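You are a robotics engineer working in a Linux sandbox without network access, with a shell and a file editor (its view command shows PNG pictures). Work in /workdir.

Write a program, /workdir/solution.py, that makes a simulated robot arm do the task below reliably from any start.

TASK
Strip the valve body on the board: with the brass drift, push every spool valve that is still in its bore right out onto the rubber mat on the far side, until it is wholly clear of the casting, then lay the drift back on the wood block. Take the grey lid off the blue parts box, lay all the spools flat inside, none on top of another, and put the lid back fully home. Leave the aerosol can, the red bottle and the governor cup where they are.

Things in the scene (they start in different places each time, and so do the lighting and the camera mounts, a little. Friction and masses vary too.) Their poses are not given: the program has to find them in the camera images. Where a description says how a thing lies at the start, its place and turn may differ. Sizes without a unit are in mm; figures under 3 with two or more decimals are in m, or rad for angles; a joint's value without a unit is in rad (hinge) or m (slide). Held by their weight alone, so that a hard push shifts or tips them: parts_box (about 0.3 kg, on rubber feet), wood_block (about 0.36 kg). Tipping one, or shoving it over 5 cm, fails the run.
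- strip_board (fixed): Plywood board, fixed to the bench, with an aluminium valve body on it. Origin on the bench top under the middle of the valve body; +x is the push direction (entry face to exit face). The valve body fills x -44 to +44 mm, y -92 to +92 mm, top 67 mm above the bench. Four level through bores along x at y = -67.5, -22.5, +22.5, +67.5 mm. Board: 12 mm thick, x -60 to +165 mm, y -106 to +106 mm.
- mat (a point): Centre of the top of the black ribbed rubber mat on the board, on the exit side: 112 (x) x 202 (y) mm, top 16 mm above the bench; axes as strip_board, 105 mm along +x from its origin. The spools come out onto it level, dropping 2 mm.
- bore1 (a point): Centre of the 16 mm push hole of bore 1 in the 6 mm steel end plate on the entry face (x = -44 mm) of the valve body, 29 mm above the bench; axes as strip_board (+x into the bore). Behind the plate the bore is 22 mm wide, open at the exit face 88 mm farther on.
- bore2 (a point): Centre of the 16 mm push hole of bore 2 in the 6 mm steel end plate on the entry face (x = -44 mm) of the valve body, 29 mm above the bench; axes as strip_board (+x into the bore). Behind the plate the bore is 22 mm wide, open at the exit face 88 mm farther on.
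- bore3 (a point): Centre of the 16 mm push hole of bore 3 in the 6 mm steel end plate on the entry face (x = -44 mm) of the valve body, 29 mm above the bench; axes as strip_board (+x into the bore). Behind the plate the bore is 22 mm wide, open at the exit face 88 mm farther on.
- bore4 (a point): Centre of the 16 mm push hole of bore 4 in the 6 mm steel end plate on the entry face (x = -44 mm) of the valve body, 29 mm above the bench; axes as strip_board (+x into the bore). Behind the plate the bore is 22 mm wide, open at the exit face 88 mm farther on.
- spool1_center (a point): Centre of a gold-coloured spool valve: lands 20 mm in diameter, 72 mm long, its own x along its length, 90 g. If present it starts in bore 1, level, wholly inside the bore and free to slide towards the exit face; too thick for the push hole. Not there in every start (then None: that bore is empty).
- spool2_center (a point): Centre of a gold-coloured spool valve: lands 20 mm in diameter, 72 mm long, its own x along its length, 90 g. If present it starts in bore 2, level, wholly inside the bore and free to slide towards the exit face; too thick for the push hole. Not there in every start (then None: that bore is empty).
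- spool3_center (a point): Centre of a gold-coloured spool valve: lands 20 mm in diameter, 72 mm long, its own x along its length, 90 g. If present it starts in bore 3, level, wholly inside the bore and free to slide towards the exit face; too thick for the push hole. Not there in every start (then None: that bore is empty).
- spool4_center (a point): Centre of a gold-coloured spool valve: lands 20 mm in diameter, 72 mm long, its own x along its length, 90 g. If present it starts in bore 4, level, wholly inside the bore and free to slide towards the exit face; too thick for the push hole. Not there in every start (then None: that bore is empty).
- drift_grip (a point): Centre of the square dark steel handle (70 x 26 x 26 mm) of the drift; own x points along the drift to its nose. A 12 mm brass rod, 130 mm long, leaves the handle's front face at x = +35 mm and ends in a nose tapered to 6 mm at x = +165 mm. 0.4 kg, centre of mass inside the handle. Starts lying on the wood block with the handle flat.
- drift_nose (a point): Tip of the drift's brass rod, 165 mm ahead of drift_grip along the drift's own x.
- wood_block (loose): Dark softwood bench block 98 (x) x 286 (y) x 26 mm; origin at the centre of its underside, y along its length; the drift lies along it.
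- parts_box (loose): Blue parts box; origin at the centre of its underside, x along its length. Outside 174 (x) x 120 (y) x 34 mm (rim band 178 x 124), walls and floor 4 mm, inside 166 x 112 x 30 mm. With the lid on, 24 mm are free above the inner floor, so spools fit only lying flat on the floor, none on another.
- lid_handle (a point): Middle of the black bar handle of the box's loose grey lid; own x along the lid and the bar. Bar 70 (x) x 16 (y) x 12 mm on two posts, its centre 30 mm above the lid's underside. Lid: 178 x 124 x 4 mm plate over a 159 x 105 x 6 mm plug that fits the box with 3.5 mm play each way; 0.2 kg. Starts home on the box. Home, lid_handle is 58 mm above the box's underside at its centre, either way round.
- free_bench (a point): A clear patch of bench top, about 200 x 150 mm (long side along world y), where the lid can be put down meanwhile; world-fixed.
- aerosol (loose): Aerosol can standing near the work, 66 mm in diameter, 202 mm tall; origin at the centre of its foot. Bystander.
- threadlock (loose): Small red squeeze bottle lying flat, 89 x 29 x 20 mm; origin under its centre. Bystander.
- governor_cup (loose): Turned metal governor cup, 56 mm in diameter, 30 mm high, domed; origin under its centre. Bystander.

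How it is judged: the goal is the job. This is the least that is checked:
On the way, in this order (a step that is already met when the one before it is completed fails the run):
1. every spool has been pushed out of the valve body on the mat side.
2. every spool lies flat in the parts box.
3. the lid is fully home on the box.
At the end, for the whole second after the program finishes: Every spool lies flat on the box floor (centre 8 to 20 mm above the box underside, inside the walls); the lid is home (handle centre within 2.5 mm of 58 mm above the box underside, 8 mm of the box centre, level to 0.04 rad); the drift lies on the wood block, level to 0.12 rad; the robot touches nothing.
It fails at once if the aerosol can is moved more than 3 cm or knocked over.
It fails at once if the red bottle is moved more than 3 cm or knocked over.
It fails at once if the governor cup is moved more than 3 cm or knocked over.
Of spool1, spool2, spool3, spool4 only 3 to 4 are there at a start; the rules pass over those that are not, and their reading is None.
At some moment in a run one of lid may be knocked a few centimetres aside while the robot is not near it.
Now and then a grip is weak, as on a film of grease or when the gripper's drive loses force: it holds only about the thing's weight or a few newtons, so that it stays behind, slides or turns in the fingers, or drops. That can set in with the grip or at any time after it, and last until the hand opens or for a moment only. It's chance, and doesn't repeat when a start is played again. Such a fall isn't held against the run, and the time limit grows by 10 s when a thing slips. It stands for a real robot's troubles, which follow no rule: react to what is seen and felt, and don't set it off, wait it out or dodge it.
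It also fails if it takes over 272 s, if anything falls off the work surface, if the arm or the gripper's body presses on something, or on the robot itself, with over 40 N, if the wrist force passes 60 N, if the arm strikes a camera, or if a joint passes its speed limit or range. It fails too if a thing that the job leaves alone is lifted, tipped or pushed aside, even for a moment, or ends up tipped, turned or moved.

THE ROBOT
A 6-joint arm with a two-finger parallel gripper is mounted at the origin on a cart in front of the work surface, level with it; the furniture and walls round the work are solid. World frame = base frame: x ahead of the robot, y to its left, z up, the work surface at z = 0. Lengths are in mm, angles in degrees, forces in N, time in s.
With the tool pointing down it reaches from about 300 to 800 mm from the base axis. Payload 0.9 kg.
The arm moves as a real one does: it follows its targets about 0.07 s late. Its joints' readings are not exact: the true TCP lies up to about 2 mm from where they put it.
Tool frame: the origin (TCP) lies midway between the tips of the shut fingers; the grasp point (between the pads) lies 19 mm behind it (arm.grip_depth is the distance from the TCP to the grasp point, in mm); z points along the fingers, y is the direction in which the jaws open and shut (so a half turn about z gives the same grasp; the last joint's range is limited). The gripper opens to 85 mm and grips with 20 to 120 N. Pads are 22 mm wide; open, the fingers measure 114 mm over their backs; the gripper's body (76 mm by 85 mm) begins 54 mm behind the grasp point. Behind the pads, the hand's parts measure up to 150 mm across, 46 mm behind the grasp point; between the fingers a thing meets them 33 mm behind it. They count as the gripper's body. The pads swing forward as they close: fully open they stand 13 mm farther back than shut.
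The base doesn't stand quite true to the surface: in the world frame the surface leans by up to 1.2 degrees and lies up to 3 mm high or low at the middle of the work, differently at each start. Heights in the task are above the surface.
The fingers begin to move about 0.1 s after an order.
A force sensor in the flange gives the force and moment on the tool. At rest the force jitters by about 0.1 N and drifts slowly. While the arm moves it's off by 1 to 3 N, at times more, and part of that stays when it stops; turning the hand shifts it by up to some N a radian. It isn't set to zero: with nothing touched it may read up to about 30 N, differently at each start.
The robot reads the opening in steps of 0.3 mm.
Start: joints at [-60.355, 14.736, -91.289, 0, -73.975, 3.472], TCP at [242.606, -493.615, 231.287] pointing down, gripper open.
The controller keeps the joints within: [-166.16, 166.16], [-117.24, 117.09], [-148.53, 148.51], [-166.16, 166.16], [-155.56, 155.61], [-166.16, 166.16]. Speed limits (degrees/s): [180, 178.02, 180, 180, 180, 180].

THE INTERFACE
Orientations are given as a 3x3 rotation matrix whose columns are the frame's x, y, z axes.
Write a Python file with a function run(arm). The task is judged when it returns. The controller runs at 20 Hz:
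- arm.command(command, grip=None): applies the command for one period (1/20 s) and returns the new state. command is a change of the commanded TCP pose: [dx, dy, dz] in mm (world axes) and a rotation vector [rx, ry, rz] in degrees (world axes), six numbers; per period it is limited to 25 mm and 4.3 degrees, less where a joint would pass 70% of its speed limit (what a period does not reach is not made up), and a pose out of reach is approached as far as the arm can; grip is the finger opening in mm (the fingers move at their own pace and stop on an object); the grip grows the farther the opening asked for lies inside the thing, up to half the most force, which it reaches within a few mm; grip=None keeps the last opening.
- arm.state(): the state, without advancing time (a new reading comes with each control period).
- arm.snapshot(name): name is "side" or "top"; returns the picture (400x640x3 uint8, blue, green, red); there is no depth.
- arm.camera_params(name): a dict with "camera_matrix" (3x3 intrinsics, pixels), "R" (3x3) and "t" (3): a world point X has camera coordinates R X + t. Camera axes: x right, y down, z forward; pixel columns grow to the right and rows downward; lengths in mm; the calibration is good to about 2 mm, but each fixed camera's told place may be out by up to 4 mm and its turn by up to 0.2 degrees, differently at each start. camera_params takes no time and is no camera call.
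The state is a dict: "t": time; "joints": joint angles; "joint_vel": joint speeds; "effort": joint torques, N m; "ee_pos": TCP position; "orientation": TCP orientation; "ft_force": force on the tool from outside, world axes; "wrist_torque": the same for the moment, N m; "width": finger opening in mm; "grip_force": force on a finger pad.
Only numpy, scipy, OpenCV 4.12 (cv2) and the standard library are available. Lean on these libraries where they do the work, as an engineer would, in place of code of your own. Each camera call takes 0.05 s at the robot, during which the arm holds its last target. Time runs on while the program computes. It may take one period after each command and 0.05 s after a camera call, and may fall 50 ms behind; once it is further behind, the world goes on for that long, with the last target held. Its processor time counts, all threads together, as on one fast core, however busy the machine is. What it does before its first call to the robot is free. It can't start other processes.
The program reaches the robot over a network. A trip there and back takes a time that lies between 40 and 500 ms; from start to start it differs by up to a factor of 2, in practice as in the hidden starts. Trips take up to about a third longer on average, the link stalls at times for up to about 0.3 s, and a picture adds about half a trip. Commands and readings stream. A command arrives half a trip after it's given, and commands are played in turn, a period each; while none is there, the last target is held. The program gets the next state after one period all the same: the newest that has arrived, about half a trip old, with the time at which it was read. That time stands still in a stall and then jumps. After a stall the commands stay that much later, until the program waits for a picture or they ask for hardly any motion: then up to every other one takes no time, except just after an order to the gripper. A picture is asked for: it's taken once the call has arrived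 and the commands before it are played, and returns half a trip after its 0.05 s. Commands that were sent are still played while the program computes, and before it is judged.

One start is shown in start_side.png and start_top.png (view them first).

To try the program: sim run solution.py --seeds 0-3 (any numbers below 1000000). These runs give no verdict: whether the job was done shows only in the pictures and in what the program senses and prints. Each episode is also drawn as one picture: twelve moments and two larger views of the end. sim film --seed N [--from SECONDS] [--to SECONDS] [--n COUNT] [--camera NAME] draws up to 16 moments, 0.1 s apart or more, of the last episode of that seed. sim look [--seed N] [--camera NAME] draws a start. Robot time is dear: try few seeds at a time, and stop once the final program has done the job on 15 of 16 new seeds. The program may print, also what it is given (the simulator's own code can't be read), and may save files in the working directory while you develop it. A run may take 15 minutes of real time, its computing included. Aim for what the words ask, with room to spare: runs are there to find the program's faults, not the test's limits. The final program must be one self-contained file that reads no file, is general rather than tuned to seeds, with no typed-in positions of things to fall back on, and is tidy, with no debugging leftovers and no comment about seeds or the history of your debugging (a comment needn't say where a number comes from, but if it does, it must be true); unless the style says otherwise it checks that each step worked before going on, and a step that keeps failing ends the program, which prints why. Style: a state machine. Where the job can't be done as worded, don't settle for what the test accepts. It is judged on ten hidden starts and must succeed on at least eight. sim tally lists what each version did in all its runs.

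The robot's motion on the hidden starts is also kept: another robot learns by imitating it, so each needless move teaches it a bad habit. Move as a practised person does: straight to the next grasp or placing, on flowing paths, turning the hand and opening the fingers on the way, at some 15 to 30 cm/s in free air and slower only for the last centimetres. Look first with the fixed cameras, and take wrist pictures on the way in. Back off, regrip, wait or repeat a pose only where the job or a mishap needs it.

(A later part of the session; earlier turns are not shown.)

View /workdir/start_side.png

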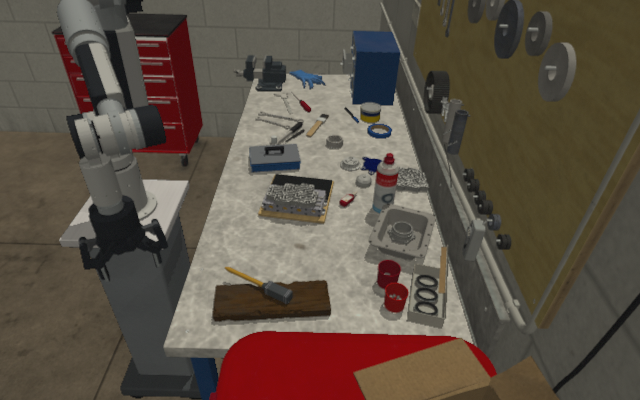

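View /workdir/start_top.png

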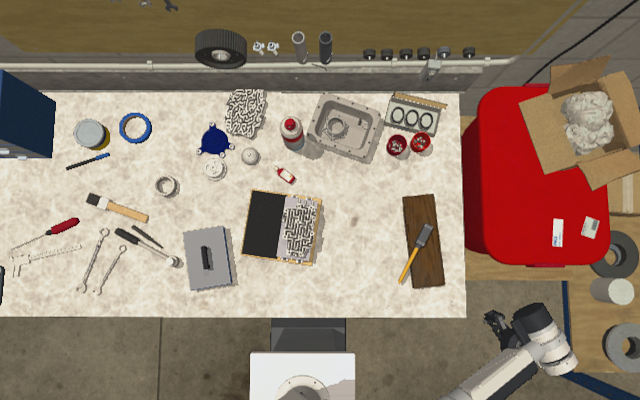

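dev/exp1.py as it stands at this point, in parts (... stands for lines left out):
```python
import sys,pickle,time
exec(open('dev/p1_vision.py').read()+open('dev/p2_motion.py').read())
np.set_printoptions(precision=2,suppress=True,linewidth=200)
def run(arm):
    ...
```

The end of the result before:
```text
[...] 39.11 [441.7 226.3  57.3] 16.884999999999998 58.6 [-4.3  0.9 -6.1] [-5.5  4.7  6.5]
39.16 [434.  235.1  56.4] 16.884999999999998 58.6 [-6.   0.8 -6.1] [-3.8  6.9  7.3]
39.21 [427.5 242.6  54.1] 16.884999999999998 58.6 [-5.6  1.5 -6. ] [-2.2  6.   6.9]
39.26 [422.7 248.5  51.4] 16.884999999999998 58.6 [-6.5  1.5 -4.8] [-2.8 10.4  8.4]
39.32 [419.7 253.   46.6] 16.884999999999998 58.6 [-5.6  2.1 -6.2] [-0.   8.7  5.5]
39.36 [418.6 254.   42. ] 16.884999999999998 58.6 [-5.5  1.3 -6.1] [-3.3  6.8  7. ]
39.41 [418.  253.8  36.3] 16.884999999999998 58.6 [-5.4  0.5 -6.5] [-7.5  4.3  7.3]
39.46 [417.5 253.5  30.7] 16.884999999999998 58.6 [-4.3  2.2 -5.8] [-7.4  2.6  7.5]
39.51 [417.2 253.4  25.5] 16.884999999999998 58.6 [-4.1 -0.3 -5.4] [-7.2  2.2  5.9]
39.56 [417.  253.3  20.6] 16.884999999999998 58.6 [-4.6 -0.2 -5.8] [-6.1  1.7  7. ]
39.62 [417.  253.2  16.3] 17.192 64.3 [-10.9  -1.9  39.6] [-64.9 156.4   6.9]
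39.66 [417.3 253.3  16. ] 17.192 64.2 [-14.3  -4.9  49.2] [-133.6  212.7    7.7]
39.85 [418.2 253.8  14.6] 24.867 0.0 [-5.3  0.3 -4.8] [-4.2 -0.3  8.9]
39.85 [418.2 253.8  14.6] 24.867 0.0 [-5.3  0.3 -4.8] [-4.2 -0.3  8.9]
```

```bash
cd /workdir; python3 - <<'E'
import re
def sub(s,a,b,new):
    i=s.index(a); j=s.index(b,i); return s[:i]+new+s[j:]
s=open('dev/p1_vision.py').read()
s=sub(s,'def find_fallen_drift','def find_spools','''def find_fallen_drift(top, side, support):
    """The drift wherever it has come to lie: the side view gives the heights of the rod's ends."""
    pose = find_drift(top, BLOCK_TOP, REACH)
    if pose is None:
        return None
    heights = np.arange(4.0, 100.0, 2.0)
    collars, noses = (np.array([top.camera.slide(apply(frame(*pose), (x, 0, 0)), z) for z in heights])
                      for x in (COLLAR_X, NOSE_X))
    share = np.r_[np.linspace(0.05, 0.9, 18), -0.1, -0.05, 1.05, 1.1][:, None]
    rods = collars[:, None, None] * (1 - share) + noses[None, :, None] * share
    score = side.at("yellow", rods) @ np.r_[[1 / 18] * 18, [-0.15] * 4]
    i, j = np.unravel_index(score.argmax(), score.shape)
    flat = support(*top.camera.slide(pose, heights[i])[:2]) + HANDLE_R
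    if max(abs(heights[i] - flat), abs(heights[j] - flat)) < 7:
        return frame(*fit([top], drift_model, (*top.camera.slide(pose, flat), pose[3], 0), ON_PLANE)[0])
    axis = unit(noses[j] - collars[i])
    grip = collars[i] - COLLAR_X * axis
    return frame(*grip[:2], max(grip[2], flat), np.arctan2(axis[1], axis[0]), -np.arcsin(axis[2]))


def find_drift_in_bore(top, board, y):
    """The drift left hanging in the bore at y, where only its handle and some of its rod show."""
    def patch(x0, x1, half_width, z):
        return np.mgrid[x0:x1:3, -half_width:half_width + 1:half_width, z:z + 1].reshape(3, -1).T

    best = (0.3, None)
    for yaw in np.arange(-5, 5.1) * DEG:
        for depth in np.arange(4.0, 122.0, 2.0):
            sag = min(np.arcsin(14 / (200 - depth)), 8 / depth)
            T = board @ frame(PLATE_X, y, BORE_Z - 2, yaw, -sag) @ frame(depth - NOSE_X)
            handle, rod, behind = (apply(T, patch(*p)) for p in ((-32, 40, 8, 13), (46, 56, 2, 0), (-50, -39, 8, 0)))
            score = (top.at("grey", behind).mean() - top.at("grey", handle).mean()
                     + top.at("gold", rod).mean() - 2 * top.at("gold", handle).mean())
            best = max(best, (score, T), key=lambda b: b[0])
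    return best[1]


''')
s=s.replace("BOARD_TOP, MAT_TOP, BLOCK_TOP, BOTTLE_TOP =","PLATE_X = ENTRY_X + 3                      # middle of the end plate\nBOARD_TOP, MAT_TOP, BLOCK_TOP, BOTTLE_TOP =")
s=s.replace("    return fit([top], lid_model, (x, y, z, yaw, 0), ON_PLANE)[0] if score > 0.9 else None",
"""    pose, traces = fit([top], lid_model, (x, y, z, yaw, 0), ON_PLANE)
    return pose if score > 0.9 and (np.abs(misfit(traces, frame(*pose))) < 2).sum() >= 12 else None""")
s=s.replace('''    hidden = np.clip(20 * DEG - np.abs(np.arctan2(ys, xs) - np.arctan2(box[1], box[0])), 0, None)
    cost = np.hypot(xs - box[0], ys - box[1]) + 800 * hidden +''','''    hidden = np.clip(np.arctan2(ys, xs) - np.arctan2(box[1], box[0]) + 25 * DEG, 0, None)
    cost = np.hypot(xs - box[0], ys - box[1]) + 1500 * hidden +''')
s=s.replace('''near the box but not hidden under the arm that reaches for the box."""''','''near the box.

    The wrist sticks out to the robot's left, so a place to the right of the box stays in view.
    """''')
s=s.replace('''def gold_in_bores''','''def spool_rear(top, board, y):
    """How far along the board the spool from the bore at y ends, going by its front; None if none shows."""
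    lane = np.mgrid[EXIT_X + 8:158:1, y - 6:y + 7:3, MAT_TOP + SPOOL_R:MAT_TOP + SPOOL_R + 1]
    lane = apply(board, np.moveaxis(lane[..., 0], 0, -1))
    gold = np.flatnonzero(top.at("gold", lane).mean(axis=1) > 0.4)
    return EXIT_X + 8 + gold[-1] - 2 * SPOOL_HALF if len(gold) > 8 else None


def gold_in_bores''')
open('dev/p1_vision.py','w').write(s)

s=open('dev/p2_motion.py').read()
s=s.replace("FEEL, LEAD, TOUCH = 14.0, 3.5, 4.0 ","FEEL, LEAD, TOUCH = 22.0, 4.2, 4.5 ")
s=s.replace("FAST, NEAR, ACCELERATION = 270.0, 90.0, 800.0","FAST, NEAR, ACCELERATION = 270.0, 110.0, 800.0")
s=s.replace("def timed_path(points, speeds, blends):","def timed_path(points, speeds, blends, acceleration):").replace("1.5 * ACCELERATION / (bend","2 * ACCELERATION / (bend").replace("ramp = 2 * ACCELERATION","ramp = 2 * acceleration")
s=s.replace("def plan(self, vias):","def plan(self, vias, acceleration=ACCELERATION):")
s=s.replace("        return [frame(*p) for p in timed_path(points, [v.speed for v in vias], [v.blend for v in vias])]","""        path = timed_path(points, [v.speed for v in vias], [v.blend for v in vias], acceleration)
        return [frame(*point) for point in path]""")
s=s.replace("abs(self.state[\"width\"] - self.held_width) > 3","not -3 < self.state[\"width\"] - self.held_width < 5")
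s=s.replace("        self.held_width = None\n        self.offset,","        self.held_width = None\n        self.grip_faltered = False\n        self.offset,")
s=s.replace('''        self.torques.append(self.state["wrist_torque"])
''','''        self.torques.append(self.state["wrist_torque"])
        self.grip_faltered |= self.held_width is not None and self.state["grip_force"] < 20
''')
s=s.replace("        return self.held_width is not None\n","        self.grip_faltered = False\n        return self.held_width is not None\n")
s=sub(s,'    def arc(','    def move(','''    def arc(self, goal, height):
        """Vias that rise to height and cross over to above goal."""
        here = self.pose
        vias = [Via(at_height(here, height), FAST, 45)] if here[2, 3] < height - 3 else []
        return vias + [Via(at_height(goal, height), FAST, 45)]

''')
s=sub(s,'    def lower(','    def close(','''    def lower(self, vias, goal, above, below, grip=None):
        """Follow the vias, then feel down from above to below goal. Returns the touch's height over goal, or None.

        The target never leads the reported height by much, so a late reading can't build up force.
        """
        top, bottom = goal[2, 3] + above, goal[2, 3] - below
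        path = deque(self.plan(vias + [Via(at_height(goal, top), NEAR, 1), Via(at_height(goal, top - 10), FEEL)]))
        while path[0][2, 3] > top or np.linalg.norm(path[0][:2, 3] - goal[:2, 3]) > 0.1:
            self.step(path.popleft(), grip)
            if self.dropped:
                return None
        z, base, stuck = top, self.force(3)[2], 0
        while z > bottom and not self.dropped:
            felt = self.felt_pose[2, 3]
            if felt > top + 3:
                base = np.median([force[2] for force in self.forces][-5:])
            elif self.force()[2] - base > TOUCH or stuck > 20:
                self.step(at_height(goal, felt))
                return felt - goal[2, 3]
            lowest = max(min(felt, top) - LEAD, bottom)
            stuck = stuck + 1 if z - lowest < 0.05 else 0
            z = min(z, max(z - FEEL * PERIOD, lowest))
            self.step(at_height(goal, z))
        return None

''')
s=s.replace('''class Hand:''','''def hidden(camera, hand_pose, points):
    """Which points the arm hides from the camera, taking it as a string of balls."""
    tcp, up = hand_pose[:3, 3], np.array([0, 0, 1.0])
    out = unit(tcp * (1, 1, 0))
    shoulder, wrist = SHOULDER_Z * up, tcp + WRIST_Z * up
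    span = np.linalg.norm(wrist - shoulder)
    rise = np.arcsin((wrist[2] - SHOULDER_Z) / span) + np.arccos(
        np.clip((UPPER_ARM ** 2 + span ** 2 - FOREARM ** 2) / (2 * UPPER_ARM * span), -1, 1))
    elbow = shoulder + UPPER_ARM * (np.cos(rise) * out + np.sin(rise) * up)
    left, jaws = np.cross(up, out), hand_pose[:3, 1]
    balls = np.r_[np.linspace(tcp + 70 * up, wrist, 7), np.linspace(wrist, elbow, 14),
                  np.linspace(wrist - 15 * left, wrist + 55 * left, 3), [tcp + 70 * up + s * jaws for s in (25, -25)]]
    sights = unit(np.asarray(points, float) - camera.eye)
    return (np.linalg.norm(np.cross(sights[:, None], balls - camera.eye), axis=2) < 47).any(axis=1)


class Hand:''')
s=s.replace("HALF_TURN = ","SHOULDER_Z, UPPER_ARM, FOREARM, WRIST_Z = 256.0, 410.0, 464.0, 292.0\nHALF_TURN = ")
s=s.replace("self.target = self.start = self._read()","self.target = self._read()")
open('dev/p2_motion.py','w').write(s)
E
cat > dev/p3_job.py <<'E'


# ---------------------------------------------------------------- the job

BOARD_RECT, BODY_RECT, MAT_RECT = (-60, 165, -106, 106), (-44, 44, -92, 92), (44, 165, -106, 106)
BLOCK_RECT, BOX_RECT, INSIDE_RECT = (-49, 49, -143, 143), (-89, 89, -62, 62), (-83, 83, -56, 56)

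# Where the hand grips each thing, in the thing's frame. The drift is held near its centre of mass.
DRIFT_HOLD, SPOOL_HOLD, LID_HOLD = frame(x=21, z=-9), frame(z=-6.5), frame(z=BAR_Z - 12)
DRIFT_OPENING, SPOOL_OPENING, LID_OPENING, BOX_OPENING = 48.0, 32.0, 42.0, 26.0
BAR_WIDTH = 16.0

# Places of the drift's nose along a bore: to be looked at, clear of the plate, and through the plate.
VIEW_X, CLEAR_X, THROUGH_X = -80.0, -62.0, -37.0
MAX_TRIES = 4


class GiveUp(Exception):
    """The job can't go on; the message says why."""


def local(T, point):
    return apply(np.linalg.inv(T), (point[0], point[1], T[2, 3]))


def within(T, rectangle, point, margin=0.0):
    x, y, _ = local(T, point)
    return rectangle[0] - margin < x < rectangle[1] + margin and rectangle[2] - margin < y < rectangle[3] + margin


def grown(rectangle, margin):
    return np.array(rectangle) + margin * np.array([-1, 1, -1, 1])


def cover(T, rectangle, z=0.0, count=7):
    """A grid of points over a rectangle of the frame T."""
    x0, x1, y0, y1 = rectangle
    return apply(T, np.mgrid[x0:x1:count * 1j, y0:y1:count * 1j, z:z + 1].reshape(3, -1).T)


def axis_points(pose):
    """Points along the middle of a spool."""
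    return apply(frame(*pose), [(x, 0, 0) for x in np.linspace(-28, 28, 15)])[:, :2]


def spool_gap(points, spools):
    """Least distance from the points to the skin of any of the spools."""
    return min((cdist(points, axis_points(s)).min() - SPOOL_R for s in spools), default=np.inf)


def finger_points(T, opening):
    """Points on the backs of the fingertips."""
    return apply(T, [(x, s * (opening / 2 + 9), 0) for x in (-11, 0, 11) for s in (1, -1)])[:, :2]


class Job:
    """State machine: each state is a method that does one step, checks it and returns the next state."""

    def __init__(self, arm):
        self.arm = arm
        self.cameras = {name: Camera(arm.camera_params(name)) for name in ("top", "side")}
        self.survey = Survey(self.cameras)
        self.hand = Hand(arm, self.survey)
        self.whites = {}
        self.mishaps = Counter()
        self.board = self.block = self.box = self.drift = self.lid = self.parking = None   # 4x4 poses
        self.bottle = None                  # points of the red bottle
        self.full_bores, self.spool_count = [], 0
        self.doubtful_bore = None           # the one that showed least gold
        self.loose, self.boxed = [], []     # spools still to be laid in the box, and those lying flat in it
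        self.hold = None                    # hand pose in the frame of the held thing
        self.hold_known = False             # the thing lay flat when gripped, and has not shifted since
        self.gripped_at = None              # where the held thing was seen before it was gripped
        self.parked_at = None               # where the lid was let go, until it has been seen there
        self.parking_z = 0.0                # height at which the lid met the bench
        self.in_bore = None                 # y of the bore that the drift is in
        self.give = np.zeros(2)             # how far the drift has given way in the bores, sideways and up

    def run(self):
        state = self.look_round
        while state is not None:
            state = state()

    # ------------------------------------------------------------ helpers

    def mishap(self, what, next_state):
        print(f"{self.hand.state['t']:.1f} s: {what}")
        self.mishaps[what] += 1
        if self.mishaps[what] >= MAX_TRIES:
            raise GiveUp(f"{what}, {MAX_TRIES} times")
        return next_state

    def picture(self, name):
        picture = Picture(self.cameras[name], self.arm.snapshot(name), self.whites.get(name))
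        self.whites[name] = picture.white
        self.hand.state = self.arm.state()
        return picture

    def in_view(self, points):
        return not hidden(self.cameras["top"], self.hand.pose, points).any()

    def let_go(self, opening):
        """Open the fingers, and use the pause for a picture."""
        self.hand.open(opening)
        top = self.picture("top")
        self.hand.opened(opening)
        return top

    def clear_view(self, points):
        """Draw the hand back by the shortest way that shows the points; returns both pictures."""
        hand = self.hand
        opening = max(hand.state["width"], BOX_OPENING) if hand.held_width is None else hand.held_width + 10
        if hand.state["width"] < opening - 4:
            hand.open(opening)
            hand.opened(opening)
        here = hand.pose
        wrist = np.clip(hand.wrist_angle(here), -120 * DEG, 120 * DEG)
        spots = [frame(r * np.cos(a), r * np.sin(a), 180, a - wrist) for r in (320, 430) for a in np.arange(-70, 71, 10) * DEG]
        spot = min(spots, key=lambda T: np.linalg.norm(T[:3, 3] - here[:3, 3])
                   + 200 * hidden(self.cameras["top"], T, points).sum())
        hand.move([Via(lifted(here, 25), 80, 5), Via(at_height(here, max(130, here[2, 3] + 50))), Via(spot)])
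        return self.picture("top"), self.picture("side")

    def support(self, x, y):
        """Height of what a small thing at this place lies on."""
        for T, rectangle, top in ((self.box, BOX_RECT, BOX_FLOOR), (self.board, MAT_RECT, MAT_TOP),
                                  (self.board, BODY_RECT, BODY_TOP), (self.board, BOARD_RECT, BOARD_TOP),
                                  (self.block, BLOCK_RECT, BLOCK_TOP), (self.lid, BOX_RECT, self.lid[2, 3] + 10)):
            if within(T, rectangle, (x, y)):
                return top
        return 0.0

    def headroom(self, goal, radius):
        """Height at which a thing of this radius clears all that is on the way to goal."""
        way = np.linspace(self.hand.pose[:2, 3], goal[:2, 3], 20)
        if any(within(self.board, BODY_RECT, point, radius) for point in way):
            return BODY_TOP + 18
        if any(within(self.block, BLOCK_RECT, point, radius) for point in way):
            return BLOCK_TOP + 2 * HANDLE_R + 18
        return BOX_RIM + 20

    def either_way(self, place):
        """Hand pose that puts the held thing at place, or half turned if the wrist then turns less."""
        return min((place @ self.hold, place @ HALF_TURN @ self.hold), key=lambda T: self.hand.turning([T]))

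    # ------------------------------------------------------------ looking

    def look_round(self):
        top, side = self.picture("top"), self.picture("side")
        poses = {"board": find_board(top), "block": find_block(top), "lid": find_lid(top, LID_HOME_Z, REACH)}
        if poses["block"] is not None:
            poses["drift"] = find_drift(top, BLOCK_TOP + HANDLE_R, around(poses["block"], 260))
        for name, pose in poses.items():
            if pose is None:
                return self.mishap(f"the {name} was not found", self.look_round)
        models = {"board": board_model, "block": block_model, "lid": shut_lid_model, "drift": drift_model}
        self.survey.poses = poses
        for span in (4, 2):
            self.survey.traces = {name: trace([top, side], models[name], frame(*pose), span)
                                  for name, pose in self.survey.poses.items()}
            self.solve_survey()

        # At most one bore is empty, and one in doubt gets pushed.
        gold = gold_in_bores(side, self.survey.poses["board"])
        self.full_bores, self.doubtful_bore = list(BORE_YS), BORE_YS[gold.argmin()]
        if gold.min() < 0.3 * np.median(gold):
            self.full_bores.remove(self.doubtful_bore)
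        self.spool_count = len(self.full_bores)
        self.bottle = find_bottle(top)
        taken = [(self.board, BOARD_RECT), (self.block, BLOCK_RECT), (self.box, grown(BOX_RECT, 25))]
        parking = find_parking(top, taken, self.survey.poses["lid"])
        if parking is None:
            raise GiveUp("there is no room on the bench for the lid")
        self.parking = frame(*parking)
        return self.take_drift

    def solve_survey(self):
        self.survey.solve()
        self.board, self.block, self.drift, self.lid = (frame(*self.survey.poses[name])
                                                        for name in ("board", "block", "drift", "lid"))
        self.box = at_height(self.lid, 0)

    def spools_in(self, top, area):
        """The spools in area, without the brass of the drift."""
        spools = find_spools(top, area, lambda x, y: self.support(x, y) + SPOOL_R)
        return [s for s in spools if not within(self.drift, (30, 175, -14, 14), s)]

    def see_mat(self, top):
        spools = self.spools_in(top, around(apply(self.board, (105, 0, 0)), 140))
        self.loose = ([s for s in spools if within(self.board, MAT_RECT, s)]
                      + [s for s in self.loose if not within(self.board, MAT_RECT, s)])

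    def see_box(self, top):
        """Measure the open box and sort out the spools in it. Returns those that don't lie flat inside."""
        pose = find_box(top, around(self.box[:2, 3], 150))
        if pose is not None:
            print("box", local(self.box, pose), wrap(pose[3] - numbers(self.box)[3], np.pi) / DEG * 10)
            self.box = frame(*pose)
        self.boxed, astray = [], []
        for spool in self.spools_in(top, around(self.box[:2, 3], 140)):
            if all(within(self.box, INSIDE_RECT, point, 3) for point in cover(frame(*spool), (-36, 36, -6, 6), count=2)):
                self.boxed.append(spool)
            elif within(self.box, BOX_RECT, spool):
                astray.append(np.r_[top.camera.slide(spool, BOX_RIM), spool[3:]])
        for spool in list(self.boxed):
            others = [s for s in self.boxed if s is not spool]
            if spool_gap(axis_points(spool), others) < 4:
                self.boxed = others
                astray.append(np.r_[top.camera.slide(spool, BOX_FLOOR + 2.7 * SPOOL_R), spool[3:]])
        return astray

    def see_lid(self, top, area):
        """Find the lid: flat on the bench, home on the box, or propped up on something."""
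        pose = find_lid(top, LID_HOME_Z / 2, area)
        if pose is None:
            return False
        bar = pose[:3] + (0, 0, BAR_Z)

        def lying_at(z):
            return frame(*top.camera.slide(bar, z + BAR_Z)[:2], z, pose[3])

        props = [max([z for T, rectangle, z in ((self.box, BOX_RECT, BOX_RIM), (self.board, BOARD_RECT, MAT_TOP),
                                                (self.board, BODY_RECT, BODY_TOP)) if within(T, rectangle, point, -6)],
                     default=0) for point in cover(lying_at(10), BOX_RECT)]
        z = (max(props) + props[len(props) // 2]) / 2 or self.parking_z
        askew = abs(wrap(pose[3] - numbers(self.box)[3], np.pi))
        if np.abs(local(self.box, lying_at(LID_HOME_Z)[:2, 3])).max() < 4.5 and askew < 3.5 * DEG:
            z = LID_HOME_Z
        pose, _ = fit([top], shut_lid_model if z > 20 else lid_model, numbers(lying_at(z))[:5], ON_PLANE, (2.0,))
        self.lid = frame(*pose)
        if self.parked_at is not None:
            surprise = self.lid[:2, 3] - self.parked_at[:2, 3]
            print("parked", surprise, wrap(pose[3] - numbers(self.parked_at)[3], np.pi) / DEG * 10)
            if np.linalg.norm(surprise) < 8 and abs(wrap(pose[3] - numbers(self.parked_at)[3], np.pi)) < 1.5 * DEG:
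                self.hand.register(self.gripped_at, self.parked_at, surprise)
            self.parked_at = None
        return True

    @property
    def lid_off_box(self):
        return not any(within(self.box, BOX_RECT, point, -6) for point in cover(self.lid, BOX_RECT))

    @property
    def drift_on_block(self):
        level = abs(self.drift[2, 0]) < 0.06 and abs(self.drift[2, 3] - BLOCK_TOP - HANDLE_R) < 6
        return level and all(within(self.block, BLOCK_RECT, apply(self.drift, (x, 0, 0)), -5) for x in (-20, 50))

    @property
    def all_boxed(self):
        return len(self.boxed) == self.spool_count and not self.loose

    # ------------------------------------------------------------ the drift

    def tilt(self, x, y, rise):
        """Nose-down tilt about the push hole that takes the handle over the block and the bottle.

        The nose is at x in the bore at y and the rod passes the hole rise mm above its centre.
        The tilt is limited to what the rod's play in the bore allows.
        """
        to_board = np.linalg.inv(self.board)
        block, bottle = cover(to_board @ self.block, BLOCK_RECT, BLOCK_TOP, 20), apply(to_board, self.bottle)
        points = np.r_[block[np.abs(block[:, 1] - y) < 35], bottle[np.abs(bottle[:, 1] - y) < 45]]
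        points = points[(points[:, 0] > x - 232) & (points[:, 0] < -65)]
        need = np.max((points[:, 2] + 4.5 - (BORE_Z - HANDLE_R + rise)) / (PLATE_X - points[:, 0]), initial=0)
        play = (4.6 + rise) / max(min(x - 14, EXIT_X) - PLATE_X, 1)
        return np.arctan(min(need, play, 0.12))

    def at_bore(self, x, y):
        """Hand pose that puts the drift's nose at x in the bore at y."""
        rise = 2.0 * np.clip((x - THROUGH_X) / 25, 0, 1) if self.tilt(x, y, 2.0) else 0.0
        hole = self.board @ frame(PLATE_X, y + self.give[0], BORE_Z + rise + self.give[1], 0, self.tilt(x, y, rise))
        return hole @ frame(x - PLATE_X - NOSE_X) @ self.hold

    def nose(self, hand_pose):
        """Where the nose of the held drift is, in the board's frame."""
        return apply(np.linalg.inv(self.board) @ hand_pose @ np.linalg.inv(self.hold), (NOSE_X, 0, 0))

    def way_out(self):
        """Vias that draw the drift out of the bore it is in."""
        if self.in_bore is None:
            return []
        stations = [x for x in (35, 10, -15, THROUGH_X) if x < self.nose(self.hand.pose)[0] - 5]
        return ([Via(self.at_bore(x, self.in_bore), 140, 5) for x in stations]
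                + [Via(self.at_bore(CLEAR_X, self.in_bore), 140, 11)])

    def take_drift(self):
        hand = self.hand
        floor = self.support(*apply(self.drift, (15, 0, 0))[:2])
        self.hold_known = abs(self.drift[2, 0]) < 0.01 and abs(self.drift[2, 3] - HANDLE_R - floor) < 1
        self.hold = hand.choose_hold(DRIFT_HOLD, self.drift, self.board @ frame(-200))
        goal = self.drift @ self.hold
        over = hand.arc(goal, max(goal[2, 3] + 55, BODY_TOP + 18))
        first = not self.survey.touches
        if self.hold_known:
            # The fingertips feel for the surface under the drift; the first touch fixes the height of the bench.
            surface = floor - setback(DRIFT_OPENING)
            touch = hand.lower(over, at_height(goal, surface), 8, 14, DRIFT_OPENING)
            if touch is None:
                return self.mishap("the fingers felt nothing under the drift", self.find_drift)
            if first:
                self.survey.touches.append((hand.state["ee_pos"], surface))
            hand.move([Via(lifted(goal, touch), 50)])
        elif hand.lower(over, goal, 28, 0, DRIFT_OPENING) is not None:
            hand.move([Via(lifted(hand.pose, 4), 50)])
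        hand.close(2 * HANDLE_R)
        if first:
            self.solve_survey()
        if not hand.gripped(2 * HANDLE_R):
            hand.open(DRIFT_OPENING)
            hand.opened(DRIFT_OPENING)
            return self.mishap("the drift was not gripped", self.find_drift)
        self.gripped_at, self.give = self.drift, np.zeros(2)
        self.hold = frame(local(self.drift, hand.pose[:2, 3])[0] - self.hold[0, 3]) @ self.hold
        if self.in_bore is not None:
            hand.move([Via(self.drift @ frame(CLEAR_X - self.nose(hand.pose)[0]) @ self.hold, 50)])
            self.in_bore = None
        return self.aim_drift if self.hold_known and self.full_bores else self.return_drift

    def aim_drift(self):
        """Carry the drift to the nearest full bore and see where its nose really is."""
        hand = self.hand
        self.full_bores.sort(reverse=local(self.board, hand.pose[:2, 3])[1] > 0)
        view = self.at_bore(VIEW_X, self.full_bores[0])
        hand.lower(hand.arc(view, BODY_TOP + 8), view, 4, 0)
        if hand.dropped:
            return self.mishap("the drift was dropped", self.find_drift)
        top = self.picture("top")
        expected = hand.felt_pose @ np.linalg.inv(self.hold)
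        pose, traces = fit([top], held_drift_model, numbers(expected)[:5], ON_PLANE, (3.5, 2.0))
        seen = frame(*pose)
        surprise = apply(seen, (130, 0, 0)) - apply(expected, (130, 0, 0))
        print("aim", surprise, wrap(pose[3] - numbers(expected)[3]) / DEG * 10, len(traces))
        if len(traces) < 3 or np.linalg.norm(surprise) > 14 or hand.grip_faltered:
            self.hold_known = False
            return self.mishap("the drift has shifted in the fingers", self.return_drift)
        hand.register(self.gripped_at, expected, surprise)
        self.hold = frame(local(seen, hand.felt_pose[:2, 3])[0] - local(expected, expected @ self.hold[:, 3])[0]) @ self.hold
        return self.push_spool

    def slide(self, vias, bore):
        """Follow the vias with the drift, giving way to the bore's walls. Returns what stopped it, if anything."""
        hand, given = self.hand, self.give.copy()
        path = deque(hand.plan(vias, ACCELERATION / 2))
        base, stuck = hand.force(3), 0
        while path:
            felt, ahead = self.nose(hand.felt_pose), self.nose(path[0])
            reached = felt[0] if abs(felt[1] - bore) < 8 else -np.inf
            if felt[0] < ENTRY_X - 4:
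                base = hand.force(4)
            elif reached > -np.inf:
                force = self.board[:3, :3].T @ (hand.force() - base)
                if force[0] < -11 or stuck > 20:
                    return "the drift was blocked"
                self.give = np.clip(self.give + 0.03 * (force[1:] - np.clip(force[1:], -3, 3)), -4, 4)
            # Until the nose is known to be through the plate, the target leads it by little.
            if abs(ahead[1] - bore) < 8 and reached < THROUGH_X and ahead[0] > max(reached, ENTRY_X - 5) + 11:
                stuck += 1
                hand.step()
            else:
                hand.step(frame(*(self.board[:3, 1:3] @ (self.give - given))) @ path.popleft())
            if hand.dropped or hand.grip_faltered:
                return "the drift slipped"
        return None

    def push_spool(self):
        hand, bore = self.hand, self.full_bores[0]
        end = 53.0 if self.tilt(53, bore, 2.0) > 2 * DEG else 60.0
        vias = self.way_out()
        if vias:
            vias.append(Via(self.at_bore(CLEAR_X, bore), 140, 11))
        vias += [Via(self.at_bore(ENTRY_X - 5, bore), 80, 2), Via(self.at_bore(THROUGH_X + 9, bore), 32, 3)]
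        trouble = self.slide(vias + [Via(self.at_bore(x, bore), 90, 5) for x in (-10, 12, 35, end)], bore)
        x, y, _ = self.nose(hand.pose)
        self.in_bore = min(BORE_YS, key=lambda b: abs(b - y)) if x > CLEAR_X + 8 else None
        while not trouble:
            rear = spool_rear(self.picture("top"), self.board, bore)
            print("rear", rear, end, self.give)
            empty = rear is None and bore == self.doubtful_bore and self.spool_count == len(BORE_YS)
            if empty or (rear is not None and rear > EXIT_X + 4):
                self.spool_count -= empty
                self.full_bores.remove(bore)
                return self.push_spool if self.full_bores else self.return_drift
            if rear is None or end > 70:
                trouble = "the spool did not come out"
            else:
                end += min(EXIT_X + 10 - rear, 20)
                trouble = self.slide([Via(self.at_bore(end, bore), 40)], bore)
        self.hold_known = False
        return self.mishap(trouble, self.find_drift if hand.dropped else self.return_drift)

    def return_drift(self):
        """Lay the drift along the middle of the block, whichever way round is handier."""
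        hand = self.hand
        rests = [self.block @ frame(0, 0, BLOCK_TOP + HANDLE_R, yaw) @ frame(-65) for yaw in (np.pi / 2, -np.pi / 2)]
        rest = min(rests, key=lambda T: 150 * hand.turning([T @ self.hold]) + np.linalg.norm(T[:2, 3]))
        goal = rest @ self.hold
        if self.in_bore is not None:
            self.slide_out = self.way_out()
        vias = self.way_out()
        height = BODY_TOP + (8 if self.hold_known else 25)
        vias += [Via(at_height(vias[-1].pose if vias else hand.pose, height), 200, 30), Via(at_height(goal, height))]
        touch = hand.lower(vias, goal, 12 if self.hold_known else 30, 0)
        if hand.dropped:
            return self.mishap("the drift was dropped", self.find_drift)
        self.in_bore, self.drift = None, rest
        top = self.let_go(LID_OPENING)
        if self.full_bores or not self.hold_known or hand.grip_faltered or (touch or 0) > 4:
            return self.find_drift
        if not self.see_lid(top, around(self.box[:2, 3], 200)):
            return self.mishap("the lid was not found", self.review)
        return self.take_lid

    def find_drift(self):
        """After a mishap with the drift: look where it lies now, and go on with what is left to do."""
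        points = np.r_[cover(self.block, grown(BLOCK_RECT, 40)), cover(self.board, (-300, 165, -130, 130)),
                       cover(self.box, BOX_RECT)]
        top, side = self.clear_view(points)
        block = find_block(top)
        if block is not None and np.linalg.norm(block[:2] - self.block[:2, 3]) > 4:
            self.block = frame(*block)
        self.full_bores = [y for y in self.full_bores if (spool_rear(top, self.board, y) or 0) < EXIT_X + 4]
        drift = None if self.in_bore is None else find_drift_in_bore(top, self.board, self.in_bore)
        if drift is None:
            self.in_bore, drift = None, find_fallen_drift(top, side, self.support)
        if drift is None:
            return self.mishap("the drift was not found", self.find_drift)
        self.drift = drift
        if self.full_bores or not self.drift_on_block:
            return self.take_drift
        return self.take_lid if self.see_lid(top, around(self.box[:2, 3], 200)) else self.review

    # ------------------------------------------------------------ the lid

    def take_lid(self):
        hand = self.hand
        self.hold_known = self.lid[2, 3] in (LID_HOME_Z, self.parking_z)
        self.hold = hand.choose_hold(LID_HOLD, self.lid)
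        goal = self.lid @ self.hold
        over = hand.arc(goal, max(self.headroom(goal, 40), goal[2, 3] + 48))
        opening = LID_OPENING if self.hold_known else LID_OPENING + 12
        if hand.lower(over, goal, 20 if self.hold_known else 32, 0 if self.hold_known else 12, opening) is not None:
            if self.hold_known:
                return self.mishap("the fingers met the lid too soon", self.review)
            hand.move([Via(lifted(hand.pose, 5), 50)])
        hand.close(BAR_WIDTH)
        top = self.picture("top")
        if not hand.gripped(BAR_WIDTH):
            hand.open(LID_OPENING)
            hand.opened(LID_OPENING)
            return self.mishap("the lid was not gripped", self.review)
        self.gripped_at = self.lid
        if not self.boxed and not self.lid_off_box and self.hold_known:
            drift = find_drift(top, BLOCK_TOP + HANDLE_R, around(apply(self.drift, (65, 0, 0)), 150))
            self.drift = self.drift if drift is None else frame(*drift)
            if drift is None or not self.drift_on_block:
                return self.mishap("the drift is not on the block", self.find_drift)
        if not (self.all_boxed and self.hold_known):
            return self.park_lid
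        if self.lid_off_box and self.in_view(cover(self.box, (-66, 66, -40, 40), 14)):
            self.loose = self.see_box(top)
            if not self.all_boxed:
                return self.mishap("the spools do not all lie flat in the box", self.review)
        else:
            print("box hidden")
        return self.close_box

    def park_lid(self):
        hand = self.hand
        goal = self.either_way(self.parking)
        height = max(self.headroom(goal, 115) + LID_HOLD[2, 3], hand.pose[2, 3] + 30) + (0 if self.hold_known else 20)
        touch = hand.lower(hand.arc(goal, height), goal, 14 if self.hold_known else 32, 10)
        if hand.dropped:
            return self.mishap("the lid was dropped", self.review)
        top = self.let_go(SPOOL_OPENING)
        print("park touch", touch)
        if self.hold_known and touch is not None and abs(touch) < 3.5 and not hand.grip_faltered:
            self.parking_z = touch
            self.parked_at = goal @ np.linalg.inv(self.hold)
        self.lid = at_height(self.parking, self.parking_z)
        if self.boxed or not self.in_view(cover(self.board, (70, 130, -75, 75), 26)):
            return self.review
        if self.in_view(cover(self.box, grown(BOX_RECT, 4), BOX_RIM)):
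            self.see_box(top)
        self.see_mat(top)
        return self.take_spool if len(self.loose) == self.spool_count else self.review

    def close_box(self):
        hand = self.hand
        goal = self.either_way(lifted(self.box, LID_HOME_Z))
        vias, above = hand.arc(goal, max(self.headroom(goal, 115) + LID_HOLD[2, 3], goal[2, 3] + 40)), 18
        for _ in range(5):
            touch = hand.lower(vias, goal, above, 8)
            print("close touch", touch)
            if hand.dropped:
                return self.mishap("the lid was dropped", self.review)
            if touch is None or not 2.2 < touch < 9 or hand.grip_faltered:
                break
            # The plug has landed on the rim: the moment shows on which side, so move away from that.
            pressed = hand.torque()
            hand.move([Via(lifted(goal, 11), 50)])
            hand.wait_for(lambda: hand.felt_pose[2, 3] > goal[2, 3] + 10, 12)
            moment = goal[:3, :3].T @ (pressed - hand.torque())
            side = np.array([-moment[1] / 80, moment[0] / 52, 0])
            print("moment", moment * 100)
            goal = goal @ frame(*(-2.5 * side / max(np.abs(side).max(), 1e-6)))
            vias, above = [], 9
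        hand.open(SPOOL_OPENING)
        hand.opened(SPOOL_OPENING)
        away = 75 * unit((self.box[:3, 3] - self.cameras["top"].eye) * (0, 1, 0))
        hand.move([Via(lifted(hand.pose, 60), 200, 30), Via(frame(*away) @ lifted(hand.pose, 110))])
        if self.lid_is_home(self.picture("top"), self.picture("side")):
            return None
        return self.mishap("the lid is not home", self.review)

    def lid_is_home(self, top, side):
        """The lid is over the box, and as low in the side view as it was at the start."""
        if not self.see_lid(top, around(self.box[:2, 3], 170)) or self.lid[2, 3] != LID_HOME_Z:
            return False

        def rise(traces, T):
            far = [t for t in traces if t.camera is side.camera and abs(t.normal[1]) > 0.8]
            per_mm = misfit(far, lifted(T, 1)) - misfit(far, T)
            return -np.mean(misfit(far, T) / per_mm) if far else np.nan

        at_start = rise(self.survey.traces["lid"], frame(*self.survey.poses["lid"]))
        now = rise(trace([side], shut_lid_model, self.lid, 2.5), self.lid)
        print("home", local(self.box, self.lid[:2, 3]), at_start, now)
        return not now - at_start > 3

    def review(self):
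        """After a mishap at the box: find the lid and every spool again, and go on with what is left to do."""
        points = np.r_[cover(self.board, grown(MAT_RECT, 40)), cover(self.box, grown(BOX_RECT, 50)),
                       cover(self.parking, grown(BOX_RECT, 30)), cover(at_height(self.hand.pose, 0), grown(BOX_RECT, 0))]
        top, side = self.clear_view(points)
        self.parked_at = None
        if not self.see_lid(top, REACH):
            return self.mishap("the lid was not found", self.review)
        if not self.lid_off_box:
            return None if self.all_boxed and self.lid_is_home(top, side) else self.take_lid
        self.loose = self.see_box(top)
        self.loose += [s for s in self.spools_in(top, REACH) if not within(self.box, BOX_RECT, s)]
        if self.loose:
            return self.take_spool
        return self.take_lid if self.all_boxed else self.mishap("a spool was not found", self.review)

    # ------------------------------------------------------------ the spools

    def take_spool(self):
        hand = self.hand

        def cost(spool):
            gap = spool_gap(finger_points(frame(*spool), SPOOL_OPENING), [s for s in self.loose if s is not spool])
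            return np.linalg.norm(spool[:2] - hand.pose[:2, 3]) - 100 * min(gap, 3) - 20 * spool[2]

        spool = min(self.loose, key=cost)
        self.loose = [s for s in self.loose if s is not spool]
        self.hold = hand.choose_hold(SPOOL_HOLD, frame(*spool))
        goal = frame(*spool) @ self.hold
        over = hand.arc(goal, max(self.headroom(goal, 25), goal[2, 3] + 45))
        if within(self.board, MAT_RECT, spool, -10):
            hand.move(over + [Via(lifted(goal, 15), NEAR, 2), Via(goal, 70)], SPOOL_OPENING)
        elif hand.lower(over, goal, 28, 0, SPOOL_OPENING) is not None:
            hand.move([Via(lifted(hand.pose, 2), 50)])
        hand.close(2 * SPOOL_R)
        if not hand.gripped(2 * SPOOL_R):
            return self.mishap("a spool was not gripped", self.review)
        return self.box_spool

    def free_slot(self):
        """The first place in the box with room for a spool and the fingers, or else the roomiest."""
        slots = [frame(x, y, BOX_FLOOR + SPOOL_R, np.pi / 2) for y in (0, 14, -14) for x in np.arange(53, -54, -1)]
        slots += [frame(x, y, BOX_FLOOR + SPOOL_R) for x in (42, -42, 20, -20, 0) for y in (-28, -14, 0, 14, 28)]
        box = self.box if self.box[0, 0] > 0 else self.box @ HALF_TURN
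        best = (-np.inf, None)
        for slot in (box @ slot for slot in slots):
            body = spool_gap(apply(slot, [(x, 0, 0) for x in range(-28, 29, 8)])[:, :2], self.boxed) - SPOOL_R
            room = min(body, spool_gap(finger_points(slot, BOX_OPENING), self.boxed))
            if room > 2.5:
                return slot
            best = max(best, (room, slot), key=lambda b: b[0])
        return best[1]

    def box_spool(self):
        hand = self.hand
        slot = self.free_slot()
        goal = self.either_way(slot)
        touch = hand.lower(hand.arc(goal, max(self.headroom(goal, 38), hand.pose[2, 3] + 20) + 6), goal, 10, 0)
        if hand.dropped:
            return self.mishap("a spool was dropped", self.review)
        top = self.let_go(BOX_OPENING)
        print("spool touch", touch)
        self.boxed.append(numbers(slot)[:5])
        self.see_mat(top)
        if len(self.boxed) + len(self.loose) != self.spool_count:
            return self.mishap("a spool is not where it was left", self.review)
        lid_shows = self.in_view(cover(self.lid, BOX_RECT, 10))
        if self.loose:
            if self.parked_at is not None and lid_shows:
                self.see_lid(top, around(self.lid[:2, 3], 150))
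            return self.take_spool
        return self.take_lid if lid_shows and self.see_lid(top, around(self.lid[:2, 3], 180)) else self.review


def run(arm):
    try:
        Job(arm).run()
        print("Done: the spools are boxed, the lid is home and the drift is on its block.")
    except GiveUp as reason:
        print(f"Stopped: {reason}.")
E
python3 - <<'E'
s=open('/workdir/dev/p3_job.py').read()
s=s.replace('''        if self.in_bore is not None:
            self.slide_out = self.way_out()
''','')
open('/workdir/dev/p3_job.py','w').write(s)
E
cat dev/p1_vision.py dev/p2_motion.py dev/p3_job.py > solution.py; python3 dev/t_look.py | grep -c MISS; dev/go.sh 0-2
```

```text
0
seed 0: stopped at 30.09 s: the force at the wrist passed 60 N (30.09 s, 0.75 s of it while the program computed)
  peaks (forces smoothed over 0.04 s; joint_speed as a share of its limit): {'wrist_N': 61.02, 'joint_speed': 0.45}
  printed:
    aim [ 0.1 -2.8 -0. ] -5.67005512543542 3
    rear 62.0 60.0 [ 0.  -0.1]
    rear 62.0 60.0 [ 0.  -0.2]
    rear 62.0 60.0 [ 0.  -0.4]
seed 1: ran (52.92 s, 1.07 s of it while the program computed)
  peaks (forces smoothed over 0.04 s; joint_speed as a share of its limit): {'wrist_N': 34.84, 'joint_speed': 0.26}
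  printed:
    aim [-4.7  3.  -0. ] 10.287688812291364 3
    rear 61.0 60.0 [0. 0.]
    rear 61.0 60.0 [0. 0.]
    rear 61.0 60.0 [0. 0.]
    park touch 0.5575013174920969
    box [ 0.2 -0.5  0. ] 1.3779284867963273
    spool touch None
    parked [-1.1  3.7] 1.2950209630551117
    spool touch None
    spool touch None
    box [2.1 0.  0. ] -0.40956212933389574
    close touch 0.7154706806871047
    home [ 0.4 -1.5  0. ] -0.10313183093672086 -0.0986494147081422
    DONE
    look_round@0.0 take_drift@0.2 aim_drift@3.7 push_spool@6.3 push_spool@8.6 push_spool@12.0 return_drift@15.4 take_lid@19.7 park_lid@24.3 take_spool@28.1 box_spool@31.1 take_spool@33.3 box_spool@35.3 take_spool@37.5 box_spool@39.4 take_lid@41.8 close_box@46.2
    offset [-4.2  2.7] give [0. 0.]
    key 576572
seed 2: stopped at 45.26 s: the force at the wrist passed 60 N (45.26 s, 1.14 s of it while the program computed)
  peaks (forces smoothed over 0.04 s; joint_speed as a share of its limit): {'wrist_N': 60.85, 'joint_speed': 0.46}
  printed:
    aim [-8.   4.5 -0. ] -134.93072588508602 1
    7.0 s: the drift has shifted in the fingers
    aim [-6.6  3.5  0. ] -147.46588885998102 3
    rear 64.0 60.0 [ 1.6 -1. ]
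    rear 66.0 60.0 [ 2.3 -1.5]
    rear 56.0 53.0 [ 2.5 -1.5]
    rear 56.0 53.0 [ 2.6 -1.5]
seed 0 drawn, picture: /workdir/pics/film_24_0.png
seed 1 drawn, picture: /workdir/pics/film_24_1.png
seed 2 drawn, picture: /workdir/pics/film_24_2.png
3 run
```

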